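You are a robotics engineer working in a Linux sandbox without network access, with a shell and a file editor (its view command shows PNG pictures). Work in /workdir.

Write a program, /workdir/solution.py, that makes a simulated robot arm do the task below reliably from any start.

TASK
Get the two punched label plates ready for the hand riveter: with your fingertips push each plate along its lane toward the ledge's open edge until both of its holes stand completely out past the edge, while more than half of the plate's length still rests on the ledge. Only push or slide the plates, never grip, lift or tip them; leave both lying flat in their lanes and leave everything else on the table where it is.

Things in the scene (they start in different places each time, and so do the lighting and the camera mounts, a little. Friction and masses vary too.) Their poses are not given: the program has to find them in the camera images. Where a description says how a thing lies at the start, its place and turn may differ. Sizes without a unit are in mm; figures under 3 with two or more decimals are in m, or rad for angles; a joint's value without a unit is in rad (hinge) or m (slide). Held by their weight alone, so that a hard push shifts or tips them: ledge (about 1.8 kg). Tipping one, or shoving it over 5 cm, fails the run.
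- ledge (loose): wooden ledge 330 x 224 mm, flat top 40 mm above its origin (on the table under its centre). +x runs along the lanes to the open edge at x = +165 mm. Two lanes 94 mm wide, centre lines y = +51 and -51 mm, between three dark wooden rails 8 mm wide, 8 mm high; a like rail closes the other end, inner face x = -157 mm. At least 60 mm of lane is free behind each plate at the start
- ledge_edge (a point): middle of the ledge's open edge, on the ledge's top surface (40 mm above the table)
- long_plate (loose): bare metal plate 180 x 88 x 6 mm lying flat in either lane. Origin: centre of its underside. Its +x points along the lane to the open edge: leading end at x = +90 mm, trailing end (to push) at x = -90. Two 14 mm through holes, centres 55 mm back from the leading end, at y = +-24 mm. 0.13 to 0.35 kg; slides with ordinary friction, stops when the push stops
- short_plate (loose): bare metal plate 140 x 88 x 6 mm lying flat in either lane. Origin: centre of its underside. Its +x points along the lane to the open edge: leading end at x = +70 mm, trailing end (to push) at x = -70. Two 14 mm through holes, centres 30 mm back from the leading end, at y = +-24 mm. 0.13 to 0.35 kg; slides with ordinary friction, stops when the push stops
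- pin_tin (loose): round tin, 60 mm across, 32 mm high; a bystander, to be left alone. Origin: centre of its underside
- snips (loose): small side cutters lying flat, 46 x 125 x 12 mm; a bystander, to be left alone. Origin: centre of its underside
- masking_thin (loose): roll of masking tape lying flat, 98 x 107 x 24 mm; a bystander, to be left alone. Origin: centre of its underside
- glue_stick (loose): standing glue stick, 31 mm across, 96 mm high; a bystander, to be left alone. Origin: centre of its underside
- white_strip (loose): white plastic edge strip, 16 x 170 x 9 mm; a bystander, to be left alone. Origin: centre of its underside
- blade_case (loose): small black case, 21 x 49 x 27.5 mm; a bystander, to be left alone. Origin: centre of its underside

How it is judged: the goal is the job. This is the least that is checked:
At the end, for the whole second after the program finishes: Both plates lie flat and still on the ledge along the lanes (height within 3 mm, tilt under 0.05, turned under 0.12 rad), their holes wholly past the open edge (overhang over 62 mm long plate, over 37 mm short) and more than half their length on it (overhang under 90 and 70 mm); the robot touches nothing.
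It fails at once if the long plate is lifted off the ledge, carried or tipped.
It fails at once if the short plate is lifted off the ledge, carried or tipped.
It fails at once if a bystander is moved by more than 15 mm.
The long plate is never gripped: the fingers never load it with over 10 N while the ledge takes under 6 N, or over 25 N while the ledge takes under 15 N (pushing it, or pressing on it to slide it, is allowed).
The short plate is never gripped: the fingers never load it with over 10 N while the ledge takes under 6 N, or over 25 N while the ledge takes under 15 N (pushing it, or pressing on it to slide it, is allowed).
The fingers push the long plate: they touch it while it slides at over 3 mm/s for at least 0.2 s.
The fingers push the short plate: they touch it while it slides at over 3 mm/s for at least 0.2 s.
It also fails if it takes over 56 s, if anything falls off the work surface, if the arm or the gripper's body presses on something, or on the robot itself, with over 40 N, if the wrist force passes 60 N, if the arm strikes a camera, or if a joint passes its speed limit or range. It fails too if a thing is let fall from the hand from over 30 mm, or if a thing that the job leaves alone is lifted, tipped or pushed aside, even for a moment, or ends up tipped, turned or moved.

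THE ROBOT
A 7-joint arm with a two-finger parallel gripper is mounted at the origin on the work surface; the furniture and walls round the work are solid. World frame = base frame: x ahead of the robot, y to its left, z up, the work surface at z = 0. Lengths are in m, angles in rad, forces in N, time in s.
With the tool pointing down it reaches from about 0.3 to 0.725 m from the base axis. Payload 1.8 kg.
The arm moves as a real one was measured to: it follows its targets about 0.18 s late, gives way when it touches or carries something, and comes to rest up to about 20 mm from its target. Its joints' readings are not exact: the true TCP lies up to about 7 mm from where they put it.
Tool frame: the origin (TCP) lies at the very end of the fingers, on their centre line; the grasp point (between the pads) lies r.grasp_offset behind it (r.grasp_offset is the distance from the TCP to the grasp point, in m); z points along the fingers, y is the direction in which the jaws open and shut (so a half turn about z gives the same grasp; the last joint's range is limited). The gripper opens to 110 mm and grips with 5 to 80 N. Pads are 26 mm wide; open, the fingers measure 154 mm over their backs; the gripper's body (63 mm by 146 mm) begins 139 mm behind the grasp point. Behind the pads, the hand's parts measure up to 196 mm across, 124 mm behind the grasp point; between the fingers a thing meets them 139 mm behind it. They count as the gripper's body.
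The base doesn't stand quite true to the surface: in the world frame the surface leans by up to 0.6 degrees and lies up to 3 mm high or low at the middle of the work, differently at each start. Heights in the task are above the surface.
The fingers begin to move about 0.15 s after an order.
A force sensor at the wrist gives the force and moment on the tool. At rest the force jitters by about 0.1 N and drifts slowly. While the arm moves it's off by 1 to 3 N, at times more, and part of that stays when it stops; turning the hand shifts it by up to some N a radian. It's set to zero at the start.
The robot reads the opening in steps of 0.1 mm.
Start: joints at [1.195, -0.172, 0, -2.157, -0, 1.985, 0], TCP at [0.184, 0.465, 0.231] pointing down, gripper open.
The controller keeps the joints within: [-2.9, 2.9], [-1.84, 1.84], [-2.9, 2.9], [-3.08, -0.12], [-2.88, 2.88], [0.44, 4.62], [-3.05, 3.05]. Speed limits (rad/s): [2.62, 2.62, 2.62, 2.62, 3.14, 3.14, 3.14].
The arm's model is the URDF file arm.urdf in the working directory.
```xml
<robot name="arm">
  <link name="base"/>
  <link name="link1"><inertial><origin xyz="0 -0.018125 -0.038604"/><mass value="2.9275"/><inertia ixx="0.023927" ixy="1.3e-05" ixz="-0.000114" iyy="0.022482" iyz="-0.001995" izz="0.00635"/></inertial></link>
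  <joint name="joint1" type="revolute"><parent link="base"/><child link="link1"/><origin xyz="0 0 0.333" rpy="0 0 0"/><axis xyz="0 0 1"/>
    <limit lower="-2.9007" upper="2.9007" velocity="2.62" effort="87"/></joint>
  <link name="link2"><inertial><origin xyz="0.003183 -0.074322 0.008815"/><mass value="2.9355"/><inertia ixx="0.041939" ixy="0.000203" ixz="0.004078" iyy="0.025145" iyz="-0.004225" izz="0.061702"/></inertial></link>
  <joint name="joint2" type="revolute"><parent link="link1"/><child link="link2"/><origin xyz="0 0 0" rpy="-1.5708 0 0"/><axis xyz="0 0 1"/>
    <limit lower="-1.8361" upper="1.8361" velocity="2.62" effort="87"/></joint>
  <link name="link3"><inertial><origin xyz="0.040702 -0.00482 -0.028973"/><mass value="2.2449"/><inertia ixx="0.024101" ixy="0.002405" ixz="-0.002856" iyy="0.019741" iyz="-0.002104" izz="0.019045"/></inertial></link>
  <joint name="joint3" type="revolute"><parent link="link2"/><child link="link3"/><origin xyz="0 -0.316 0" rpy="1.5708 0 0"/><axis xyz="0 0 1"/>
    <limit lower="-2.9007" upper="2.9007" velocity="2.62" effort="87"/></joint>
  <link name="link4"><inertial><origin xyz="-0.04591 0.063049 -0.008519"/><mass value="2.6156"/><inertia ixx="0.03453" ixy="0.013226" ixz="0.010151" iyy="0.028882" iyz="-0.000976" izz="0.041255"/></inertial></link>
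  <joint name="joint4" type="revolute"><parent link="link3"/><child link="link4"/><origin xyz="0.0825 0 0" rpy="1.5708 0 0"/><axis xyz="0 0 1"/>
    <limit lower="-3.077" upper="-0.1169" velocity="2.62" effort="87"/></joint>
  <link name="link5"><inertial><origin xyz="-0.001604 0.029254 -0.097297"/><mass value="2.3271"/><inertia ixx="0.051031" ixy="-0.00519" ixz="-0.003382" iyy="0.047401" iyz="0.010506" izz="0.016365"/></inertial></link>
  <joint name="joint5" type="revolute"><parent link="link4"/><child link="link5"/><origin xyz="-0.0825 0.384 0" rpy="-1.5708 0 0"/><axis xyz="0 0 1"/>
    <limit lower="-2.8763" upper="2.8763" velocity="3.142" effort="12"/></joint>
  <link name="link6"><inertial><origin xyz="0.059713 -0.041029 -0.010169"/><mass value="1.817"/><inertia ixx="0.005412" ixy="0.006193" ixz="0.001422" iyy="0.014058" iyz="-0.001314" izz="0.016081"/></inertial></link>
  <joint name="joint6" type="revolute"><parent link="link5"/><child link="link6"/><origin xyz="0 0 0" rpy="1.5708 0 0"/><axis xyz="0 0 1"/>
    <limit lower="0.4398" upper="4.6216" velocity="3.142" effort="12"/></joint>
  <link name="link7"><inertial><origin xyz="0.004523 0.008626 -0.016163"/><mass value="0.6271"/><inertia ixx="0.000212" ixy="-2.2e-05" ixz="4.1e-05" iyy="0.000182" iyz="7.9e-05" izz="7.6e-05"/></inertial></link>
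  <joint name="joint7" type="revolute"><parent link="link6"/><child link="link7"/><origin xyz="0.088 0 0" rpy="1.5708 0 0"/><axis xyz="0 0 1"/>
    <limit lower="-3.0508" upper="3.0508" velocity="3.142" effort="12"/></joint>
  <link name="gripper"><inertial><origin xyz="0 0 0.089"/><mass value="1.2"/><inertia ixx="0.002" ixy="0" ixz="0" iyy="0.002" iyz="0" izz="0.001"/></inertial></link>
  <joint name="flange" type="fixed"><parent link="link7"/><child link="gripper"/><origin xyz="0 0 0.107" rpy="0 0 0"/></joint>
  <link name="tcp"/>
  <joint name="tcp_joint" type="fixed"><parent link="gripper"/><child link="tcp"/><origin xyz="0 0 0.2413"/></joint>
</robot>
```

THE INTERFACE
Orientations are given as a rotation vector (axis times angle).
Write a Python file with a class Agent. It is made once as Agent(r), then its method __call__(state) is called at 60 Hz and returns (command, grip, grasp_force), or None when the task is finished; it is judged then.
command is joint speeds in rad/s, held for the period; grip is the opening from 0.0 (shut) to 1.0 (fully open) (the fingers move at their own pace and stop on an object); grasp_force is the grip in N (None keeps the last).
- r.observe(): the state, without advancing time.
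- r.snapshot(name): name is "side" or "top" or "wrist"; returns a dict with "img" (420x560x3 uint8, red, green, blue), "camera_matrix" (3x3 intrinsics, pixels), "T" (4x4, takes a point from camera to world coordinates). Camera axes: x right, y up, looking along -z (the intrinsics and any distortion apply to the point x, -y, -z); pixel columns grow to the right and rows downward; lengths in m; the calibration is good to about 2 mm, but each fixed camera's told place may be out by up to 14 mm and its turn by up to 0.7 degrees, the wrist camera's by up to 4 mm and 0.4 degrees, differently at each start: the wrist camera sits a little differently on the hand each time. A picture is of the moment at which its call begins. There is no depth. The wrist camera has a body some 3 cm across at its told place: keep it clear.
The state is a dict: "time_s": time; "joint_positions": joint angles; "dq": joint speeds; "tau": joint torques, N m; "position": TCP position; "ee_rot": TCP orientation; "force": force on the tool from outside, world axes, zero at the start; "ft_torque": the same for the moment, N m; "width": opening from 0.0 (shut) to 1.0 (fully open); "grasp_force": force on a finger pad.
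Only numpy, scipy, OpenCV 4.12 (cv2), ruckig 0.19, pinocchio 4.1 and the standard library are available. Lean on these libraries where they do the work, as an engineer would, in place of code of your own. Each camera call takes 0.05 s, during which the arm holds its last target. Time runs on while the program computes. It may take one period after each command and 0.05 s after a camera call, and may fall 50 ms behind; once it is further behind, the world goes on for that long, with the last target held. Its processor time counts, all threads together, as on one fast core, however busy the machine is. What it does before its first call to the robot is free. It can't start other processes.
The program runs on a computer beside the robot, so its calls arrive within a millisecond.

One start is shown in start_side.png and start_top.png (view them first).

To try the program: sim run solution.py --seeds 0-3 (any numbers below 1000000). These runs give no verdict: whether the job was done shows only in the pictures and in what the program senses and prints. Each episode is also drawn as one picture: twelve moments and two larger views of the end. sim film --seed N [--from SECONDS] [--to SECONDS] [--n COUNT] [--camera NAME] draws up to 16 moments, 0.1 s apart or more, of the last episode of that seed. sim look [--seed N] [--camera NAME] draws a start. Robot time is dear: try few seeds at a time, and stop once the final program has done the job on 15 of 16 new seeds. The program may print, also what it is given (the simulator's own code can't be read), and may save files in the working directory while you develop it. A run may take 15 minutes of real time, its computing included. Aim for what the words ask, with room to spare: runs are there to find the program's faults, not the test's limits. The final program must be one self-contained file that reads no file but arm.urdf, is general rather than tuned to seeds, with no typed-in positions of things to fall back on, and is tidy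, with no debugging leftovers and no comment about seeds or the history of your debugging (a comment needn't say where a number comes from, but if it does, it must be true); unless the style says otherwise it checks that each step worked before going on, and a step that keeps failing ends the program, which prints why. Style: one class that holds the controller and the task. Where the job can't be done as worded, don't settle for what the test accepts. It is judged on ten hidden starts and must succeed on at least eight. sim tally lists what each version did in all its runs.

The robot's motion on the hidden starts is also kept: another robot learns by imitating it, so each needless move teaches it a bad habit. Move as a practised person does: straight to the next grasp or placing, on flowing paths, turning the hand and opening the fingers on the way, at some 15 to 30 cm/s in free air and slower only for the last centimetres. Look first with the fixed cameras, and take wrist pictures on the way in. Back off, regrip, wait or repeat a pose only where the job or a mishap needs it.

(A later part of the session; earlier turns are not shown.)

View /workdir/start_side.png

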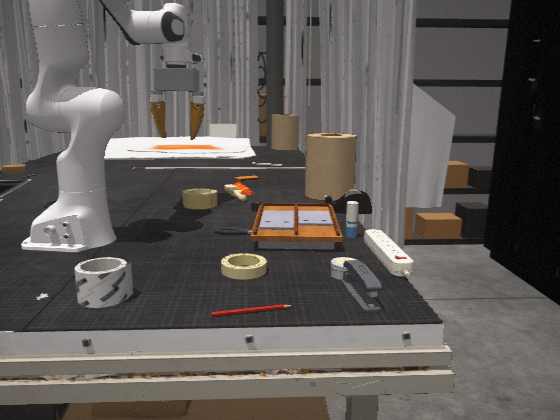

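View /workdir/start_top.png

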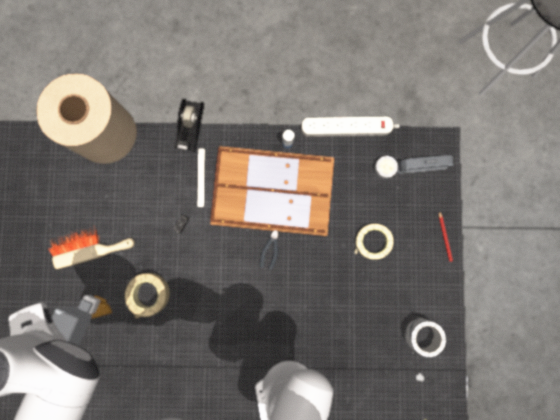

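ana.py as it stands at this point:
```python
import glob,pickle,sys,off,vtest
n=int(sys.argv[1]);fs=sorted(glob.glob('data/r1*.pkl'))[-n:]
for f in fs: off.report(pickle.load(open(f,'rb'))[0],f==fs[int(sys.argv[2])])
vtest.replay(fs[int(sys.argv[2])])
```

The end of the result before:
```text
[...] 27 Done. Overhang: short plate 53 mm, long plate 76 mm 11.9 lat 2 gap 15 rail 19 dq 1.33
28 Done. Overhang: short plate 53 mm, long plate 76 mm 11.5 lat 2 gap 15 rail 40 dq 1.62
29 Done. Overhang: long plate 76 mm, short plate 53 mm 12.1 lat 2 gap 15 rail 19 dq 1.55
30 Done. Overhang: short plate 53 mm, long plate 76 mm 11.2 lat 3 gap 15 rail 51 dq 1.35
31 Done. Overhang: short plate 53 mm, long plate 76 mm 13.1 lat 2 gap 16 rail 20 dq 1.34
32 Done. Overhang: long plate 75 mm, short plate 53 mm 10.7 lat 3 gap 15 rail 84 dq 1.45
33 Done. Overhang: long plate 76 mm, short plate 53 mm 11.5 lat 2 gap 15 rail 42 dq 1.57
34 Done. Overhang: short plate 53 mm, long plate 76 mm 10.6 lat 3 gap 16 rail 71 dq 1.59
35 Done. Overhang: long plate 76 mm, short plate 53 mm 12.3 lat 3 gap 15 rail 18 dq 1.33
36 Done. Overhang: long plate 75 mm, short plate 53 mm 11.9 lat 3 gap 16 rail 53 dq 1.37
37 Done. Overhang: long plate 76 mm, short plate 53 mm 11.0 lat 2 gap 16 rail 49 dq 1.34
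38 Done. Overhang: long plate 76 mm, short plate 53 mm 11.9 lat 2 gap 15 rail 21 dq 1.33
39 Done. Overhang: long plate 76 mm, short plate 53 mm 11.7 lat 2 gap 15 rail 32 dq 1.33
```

```bash
cd /workdir; sim run solution.py --seeds 100-103
```

```text
seed 100: ran (12.75 s)
  peaks (forces smoothed over 0.04 s; joint_speed as a share of its limit): {'wrist_N': 8.75, 'joint_speed': 0.45}
  printed:
    Done. Overhang: long plate 79 mm, short plate 54 mm
seed 101: ran (12.93 s)
  peaks (forces smoothed over 0.04 s; joint_speed as a share of its limit): {'wrist_N': 8.27, 'joint_speed': 0.44}
  printed:
    Done. Overhang: long plate 75 mm, short plate 52 mm
seed 102: ran (13.15 s)
  peaks (forces smoothed over 0.04 s; joint_speed as a share of its limit): {'wrist_N': 7.51, 'joint_speed': 0.43}
  printed:
    Done. Overhang: short plate 53 mm, long plate 75 mm
seed 103: ran (12.13 s)
  peaks (forces smoothed over 0.04 s; joint_speed as a share of its limit): {'wrist_N': 6.94, 'joint_speed': 0.5}
  printed:
    Done. Overhang: short plate 53 mm, long plate 75 mm
seed 100 drawn, picture: /workdir/pics/film_12_100.png
seed 101 drawn, picture: /workdir/pics/film_12_101.png
seed 102 drawn, picture: /workdir/pics/film_12_102.png
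seed 103 drawn, picture: /workdir/pics/film_12_103.png
4 run
```

View /workdir/pics/film_12_100.png

```bash
cd /workdir; f=$(sim film --seed 102 --from 3.5 --to 11.5 --n 16 --camera wrist | grep -o '/workdir.*png'); cp $f m.png
```

View /workdir/m.png

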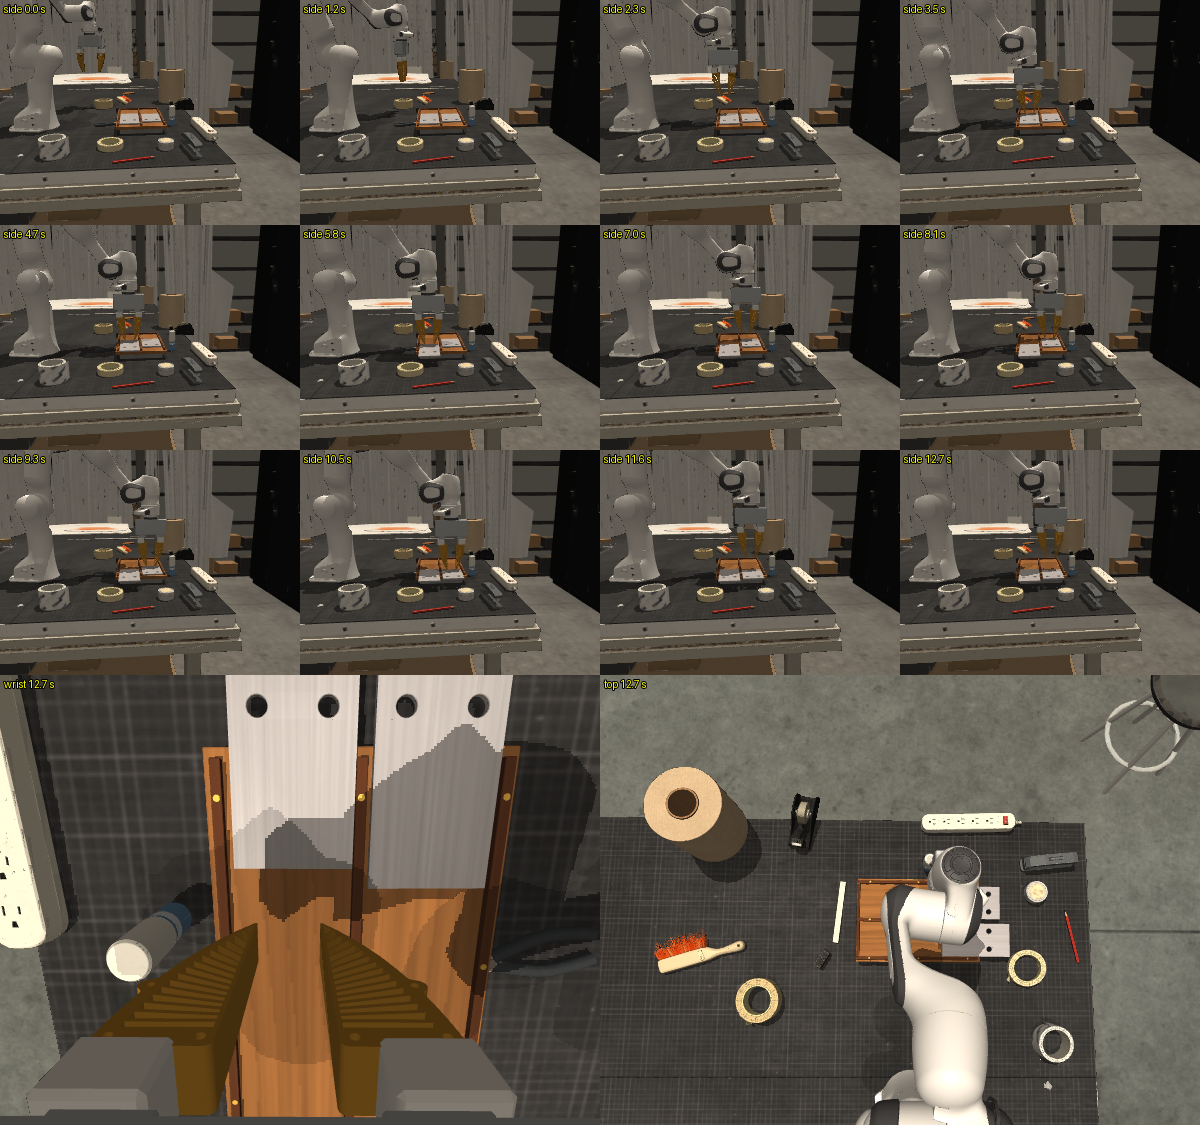

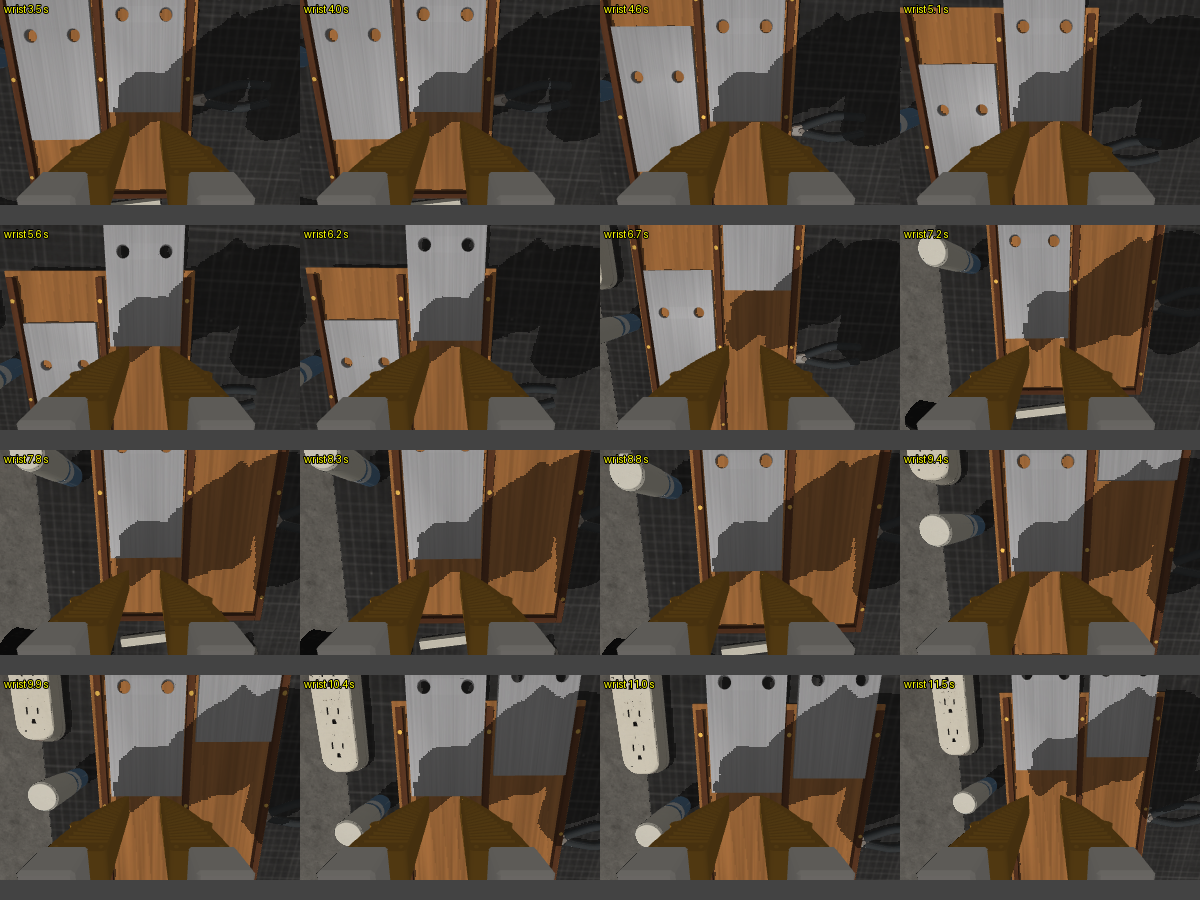

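```bash
cd /workdir; sim run solution.py --seeds 104-109 | grep -v drawn
```

```bash
cd /workdir; sim run solution.py --seeds 110-115 | grep -v drawn; ls pics | tail -30
```

```text
seed 104: ran (13.07 s)
  peaks (forces smoothed over 0.04 s; joint_speed as a share of its limit): {'wrist_N': 7.53, 'joint_speed': 0.43}
  printed:
    Done. Overhang: short plate 53 mm, long plate 75 mm
seed 105: ran (12.93 s)
  peaks (forces smoothed over 0.04 s; joint_speed as a share of its limit): {'wrist_N': 7.44, 'joint_speed': 0.43}
  printed:
    Done. Overhang: long plate 76 mm, short plate 53 mm
seed 106: ran (14.92 s)
  peaks (forces smoothed over 0.04 s; joint_speed as a share of its limit): {'wrist_N': 8.42, 'joint_speed': 0.43}
  printed:
    long plate, attempt 1: the plate is not in front of the fingertips
    long plate, attempt 2: the plate is not in front of the fingertips
    long plate, attempt 3: the plate is not in front of the fingertips
    Stopped: the long plate could not be put in place
seed 107: ran (13.28 s)
  peaks (forces smoothed over 0.04 s; joint_speed as a share of its limit): {'wrist_N': 7.74, 'joint_speed': 0.48}
  printed:
    Done. Overhang: long plate 76 mm, short plate 54 mm
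seed 108: ran (12.6 s)
  peaks (forces smoothed over 0.04 s; joint_speed as a share of its limit): {'wrist_N': 9.32, 'joint_speed': 0.43}
  printed:
    Done. Overhang: long plate 75 mm, short plate 53 mm
seed 109: ran (12.57 s)
  peaks (forces smoothed over 0.04 s; joint_speed as a share of its limit): {'wrist_N': 7.3, 'joint_speed': 0.52}
  printed:
    Done. Overhang: short plate 53 mm, long plate 75 mm
6 run
```

```text
seed 110: ran (13.23 s)
  peaks (forces smoothed over 0.04 s; joint_speed as a share of its limit): {'wrist_N': 9.32, 'joint_speed': 0.43}
  printed:
    Done. Overhang: long plate 76 mm, short plate 53 mm
seed 111: ran (12.88 s)
  peaks (forces smoothed over 0.04 s; joint_speed as a share of its limit): {'wrist_N': 7.51, 'joint_speed': 0.43}
  printed:
    Done. Overhang: long plate 76 mm, short plate 53 mm
seed 112: ran (12.7 s)
  peaks (forces smoothed over 0.04 s; joint_speed as a share of its limit): {'wrist_N': 7.11, 'joint_speed': 0.5}
  printed:
    Done. Overhang: long plate 78 mm, short plate 54 mm
seed 113: ran (12.42 s)
  peaks (forces smoothed over 0.04 s; joint_speed as a share of its limit): {'wrist_N': 7.98, 'joint_speed': 0.51}
  printed:
    Done. Overhang: long plate 76 mm, short plate 54 mm
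seed 114: ran (12.57 s)
  peaks (forces smoothed over 0.04 s; joint_speed as a share of its limit): {'wrist_N': 7.1, 'joint_speed': 0.43}
  printed:
    Done. Overhang: long plate 76 mm, short plate 53 mm
seed 115: ran (12.28 s)
  peaks (forces smoothed over 0.04 s; joint_speed as a share of its limit): {'wrist_N': 7.24, 'joint_speed': 0.43}
  printed:
    Done. Overhang: short plate 54 mm, long plate 75 mm
6 run
film_12_100.png
film_12_101.png
film_12_102.png
film_12_103.png
film_18_104.png
film_18_105.png
film_18_106.png
film_18_107.png
film_18_108.png
film_18_109.png
film_24_110.png
film_24_111.png
film_24_112.png
film_24_113.png
film_24_114.png
film_24_115.png
film_3_1.png
film_4_1.png
film_5_41.png
film_6_28.png
film_7_20.png
film_8_43.png
look_1.png
look_2.png
look_3.png
look_4.png
look_5.png
look_6.png
look_7.png
part_0_102.png
```

```bash
cd /workdir; cat solution.py tail.py > dev.py; sim run dev.py --seeds 106; python ana.py 1 0 >/dev/null
```

View /workdir/m.png

```text
seed 106: ran (14.97 s)
  peaks (forces smoothed over 0.04 s; joint_speed as a share of its limit): {'wrist_N': 8.42, 'joint_speed': 0.43}
  printed:
     1.87 [ 0.5575  0.0432  0.0492 -1.7449] {'long': -78, 'short': -43} 1 [-169.3 -150.2] None
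     2.17 [ 0.5576  0.0427  0.0482 -1.7416] {'long': -78, 'short': -43} 2 [-133.6  -87.8] None
     5.80 [ 0.5563  0.0429  0.0439 -1.7416] {'long': 32, 'short': -43} 2 [  5.7 -50.2] 0.0428
     6.50 [ 0.556   0.0424  0.0433 -1.7427] {'long': 32, 'short': -43} 1 [ 48.7 -51.5] 0.0428
    long plate, attempt 1: the plate is not in front of the fingertips
     7.05 [ 0.5562  0.0427  0.0439 -1.7426] {'long': 77, 'short': -43} 2 [ 21.5 -49.9] 0.0428
     9.58 [ 0.556   0.0426  0.0433 -1.7421] {'long': 77, 'short': -43} 1 [ 46.8 -50.4] 0.0411
    long plate, attempt 2: the plate is not in front of the fingertips
    10.07 [ 0.5562  0.0428  0.0439 -1.7425] {'long': 77, 'short': -43} 2 [ 29.3 -51.8] 0.0411
    12.50 [ 0.556   0.0427  0.0434 -1.7425] {'long': 77, 'short': -43} 1 [ 46.9 -50.7] 0.0411
    long plate, attempt 3: the plate is not in front of the fingertips
    Stopped: the long plate could not be put in place
seed 106 drawn, picture: /workdir/pics/film_25_106.png
1 run
```

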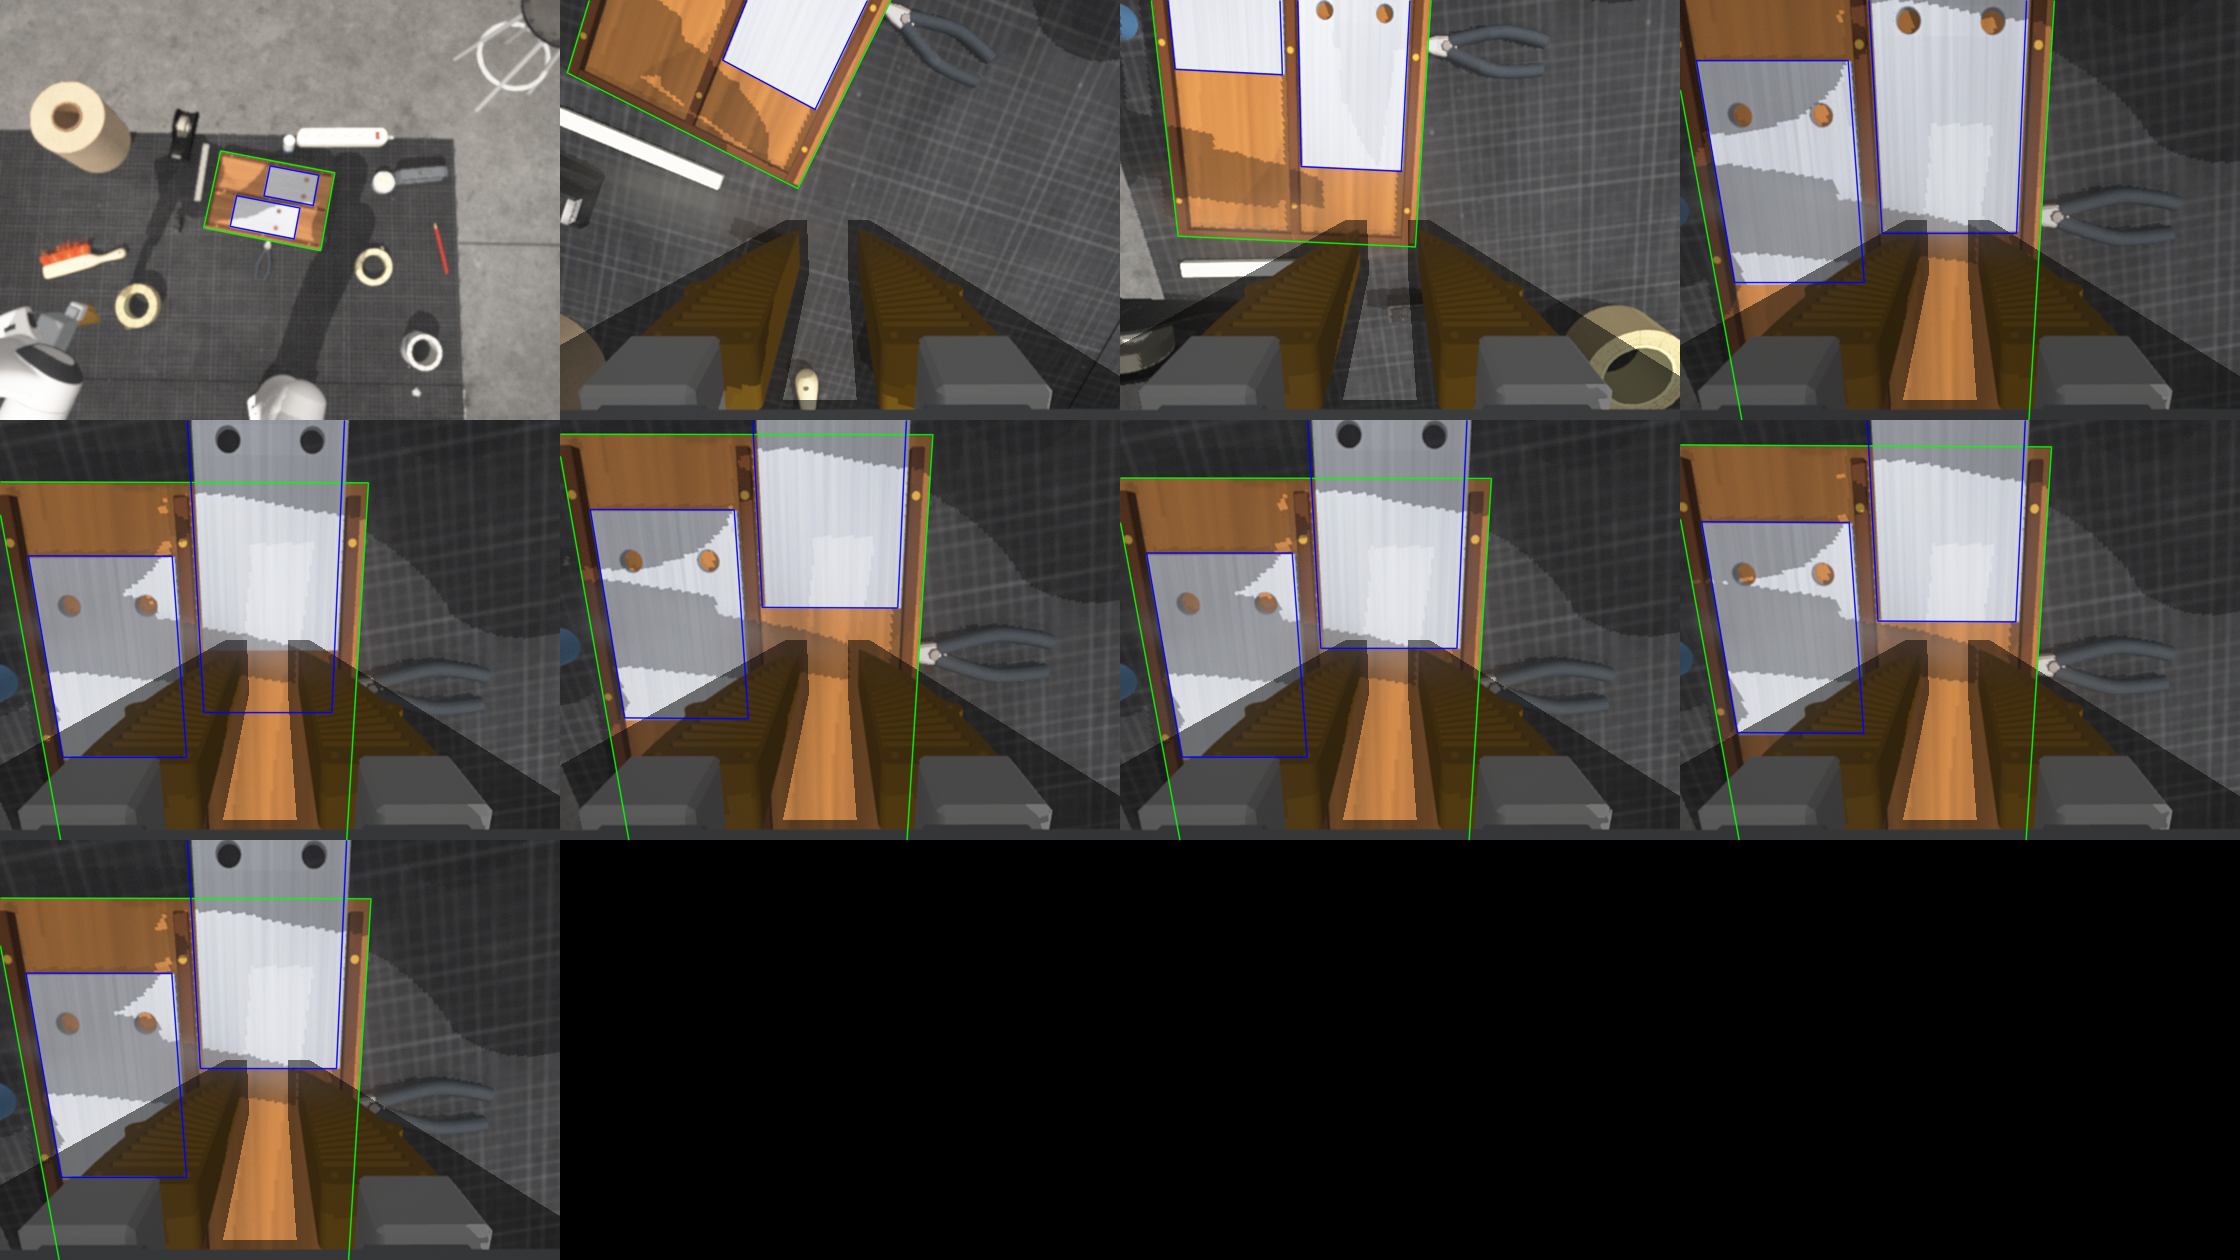

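```bash
cd /workdir; python - <<'E'
import pickle,glob,cv2,numpy as np
np.set_printoptions(precision=2,suppress=True,linewidth=200)
fs=sorted(glob.glob('data/r1*.pkl'))
for f in fs:
    sh=pickle.load(open(f,'rb'))[1]
    for i in (3,4):
        im=cv2.GaussianBlur(sh[i]['img'],(3,3),0).astype(float);c=(im[...,0]-im[...,2])/(im[...,0]+im[...,2]+10)
        print(f[-10:],i,c[214:264:3,258:280].mean(1),'table',np.percentile(c[20:150,470:550],[5,50,95]))
im=sh[4]['img'];print(im[214:264:3,258:280].mean(1).round().T)
c=(im[...,0].astype(float)-im[...,2])/(im[...,0].astype(float)+im[...,2]+10)
cv2.imwrite('m.png',cv2.resize(np.hstack([im[...,::-1],cv2.cvtColor(np.uint8(np.clip((c+.1)*425,0,255)),cv2.COLOR_GRAY2BGR)]),None,fx=1.7,fy=1.7))
for n in range(10,46):
    im=cv2.imread(f'looks/{n}.png').astype(float);c=(im[...,2]-im[...,0])/(im[...,2]+im[...,0]+10);print(np.median(c[280:330,250:400]).round(3),end=' ')
E
```

View /workdir/m.png

```text
371732.pkl 3 [0.02 0.02 0.02 0.02 0.02 0.02 0.02 0.28 0.46 0.47 0.47 0.47 0.48 0.48 0.48 0.47 0.44] table [0.02 0.03 0.04]
371732.pkl 4 [0.02 0.02 0.02 0.02 0.02 0.02 0.04 0.41 0.46 0.46 0.47 0.47 0.47 0.48 0.48 0.47 0.44] table [0.02 0.03 0.04]
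562715.pkl 3 [-0.01 -0.01 -0.01 -0.01 -0.01 -0.01  0.31  0.41  0.41  0.41  0.41  0.41  0.41  0.41  0.41  0.41  0.41] table [-0.02 -0.01  0.  ]
562715.pkl 4 [-0.01 -0.01 -0.01 -0.01 -0.01  0.01  0.37  0.41  0.41  0.41  0.41  0.41  0.41  0.41  0.41  0.41  0.41] table [-0.02 -0.01  0.  ]
995283.pkl 3 [-0.03 -0.03 -0.03 -0.03 -0.02  0.33  0.43  0.42  0.41  0.42  0.42  0.42  0.42  0.42  0.42  0.42  0.43] table [-0.03 -0.02 -0.02]
995283.pkl 4 [-0.02 -0.02 -0.02 -0.02  0.05  0.44  0.42  0.42  0.42  0.42  0.41  0.42  0.42  0.42  0.42  0.42  0.42] table [-0.03 -0.03 -0.02]
567703.pkl 3 [-0.01 -0.01 -0.01 -0.01 -0.01 -0.01 -0.    0.28  0.35  0.4   0.41  0.41  0.42  0.42  0.42  0.43  0.43] table [-0.01  0.    0.01]
567703.pkl 4 [-0.01 -0.01 -0.01 -0.01 -0.01 -0.01  0.04  0.32  0.37  0.41  0.41  0.41  0.42  0.42  0.42  0.43  0.43] table [-0.01  0.    0.01]
836594.pkl 3 [0.02 0.02 0.02 0.02 0.02 0.02 0.02 0.02 0.02 0.02 0.02 0.02 0.02 0.02 0.02 0.02 0.02] table [0.03 0.04 0.06]
836594.pkl 4 [0.02 0.02 0.02 0.02 0.02 0.02 0.02 0.02 0.02 0.02 0.17 0.48 0.49 0.49 0.5  0.5  0.5 ] table [0.03 0.04 0.05]
919066.pkl 3 [-0.02 -0.02 -0.02 -0.01 -0.01 -0.    0.15  0.21  0.22  0.24  0.26  0.29  0.31  0.33  0.35  0.39  0.42] table [-0.02 -0.01  0.  ]
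919066.pkl 4 [-0.01 -0.01 -0.01 -0.01 -0.01  0.02  0.19  0.2   0.22  0.24  0.26  0.28  0.31  0.33  0.35  0.39  0.42] table [-0.02 -0.01  0.  ]
[[224. 223. 192. 166. 165. 165. 154. 153. 153. 152. 150. 149. 148. 147. 145. 167. 202.]
 [226. 225. 192. 165. 163. 161. 121. 120. 118. 115. 112. 109. 107. 104. 102. 114. 136.]
 [230. 230. 198. 170. 167. 163. 101. 100.  97.  92.  87.  81.  76.  72.  68.  71.  79.]]
0.025 0.018 0.013 0.014 0.024 0.025 0.018 0.053 0.023 0.019 0.024 0.011 0.03 0.033 0.014 0.021 0.006 0.019 0.0 0.03 0.006 0.02 -0.006 -0.006 0.042 0.03 0.038 0.019 0.013 0.018 0.012 0.022 0.007 0.046 0.028 0.019
```

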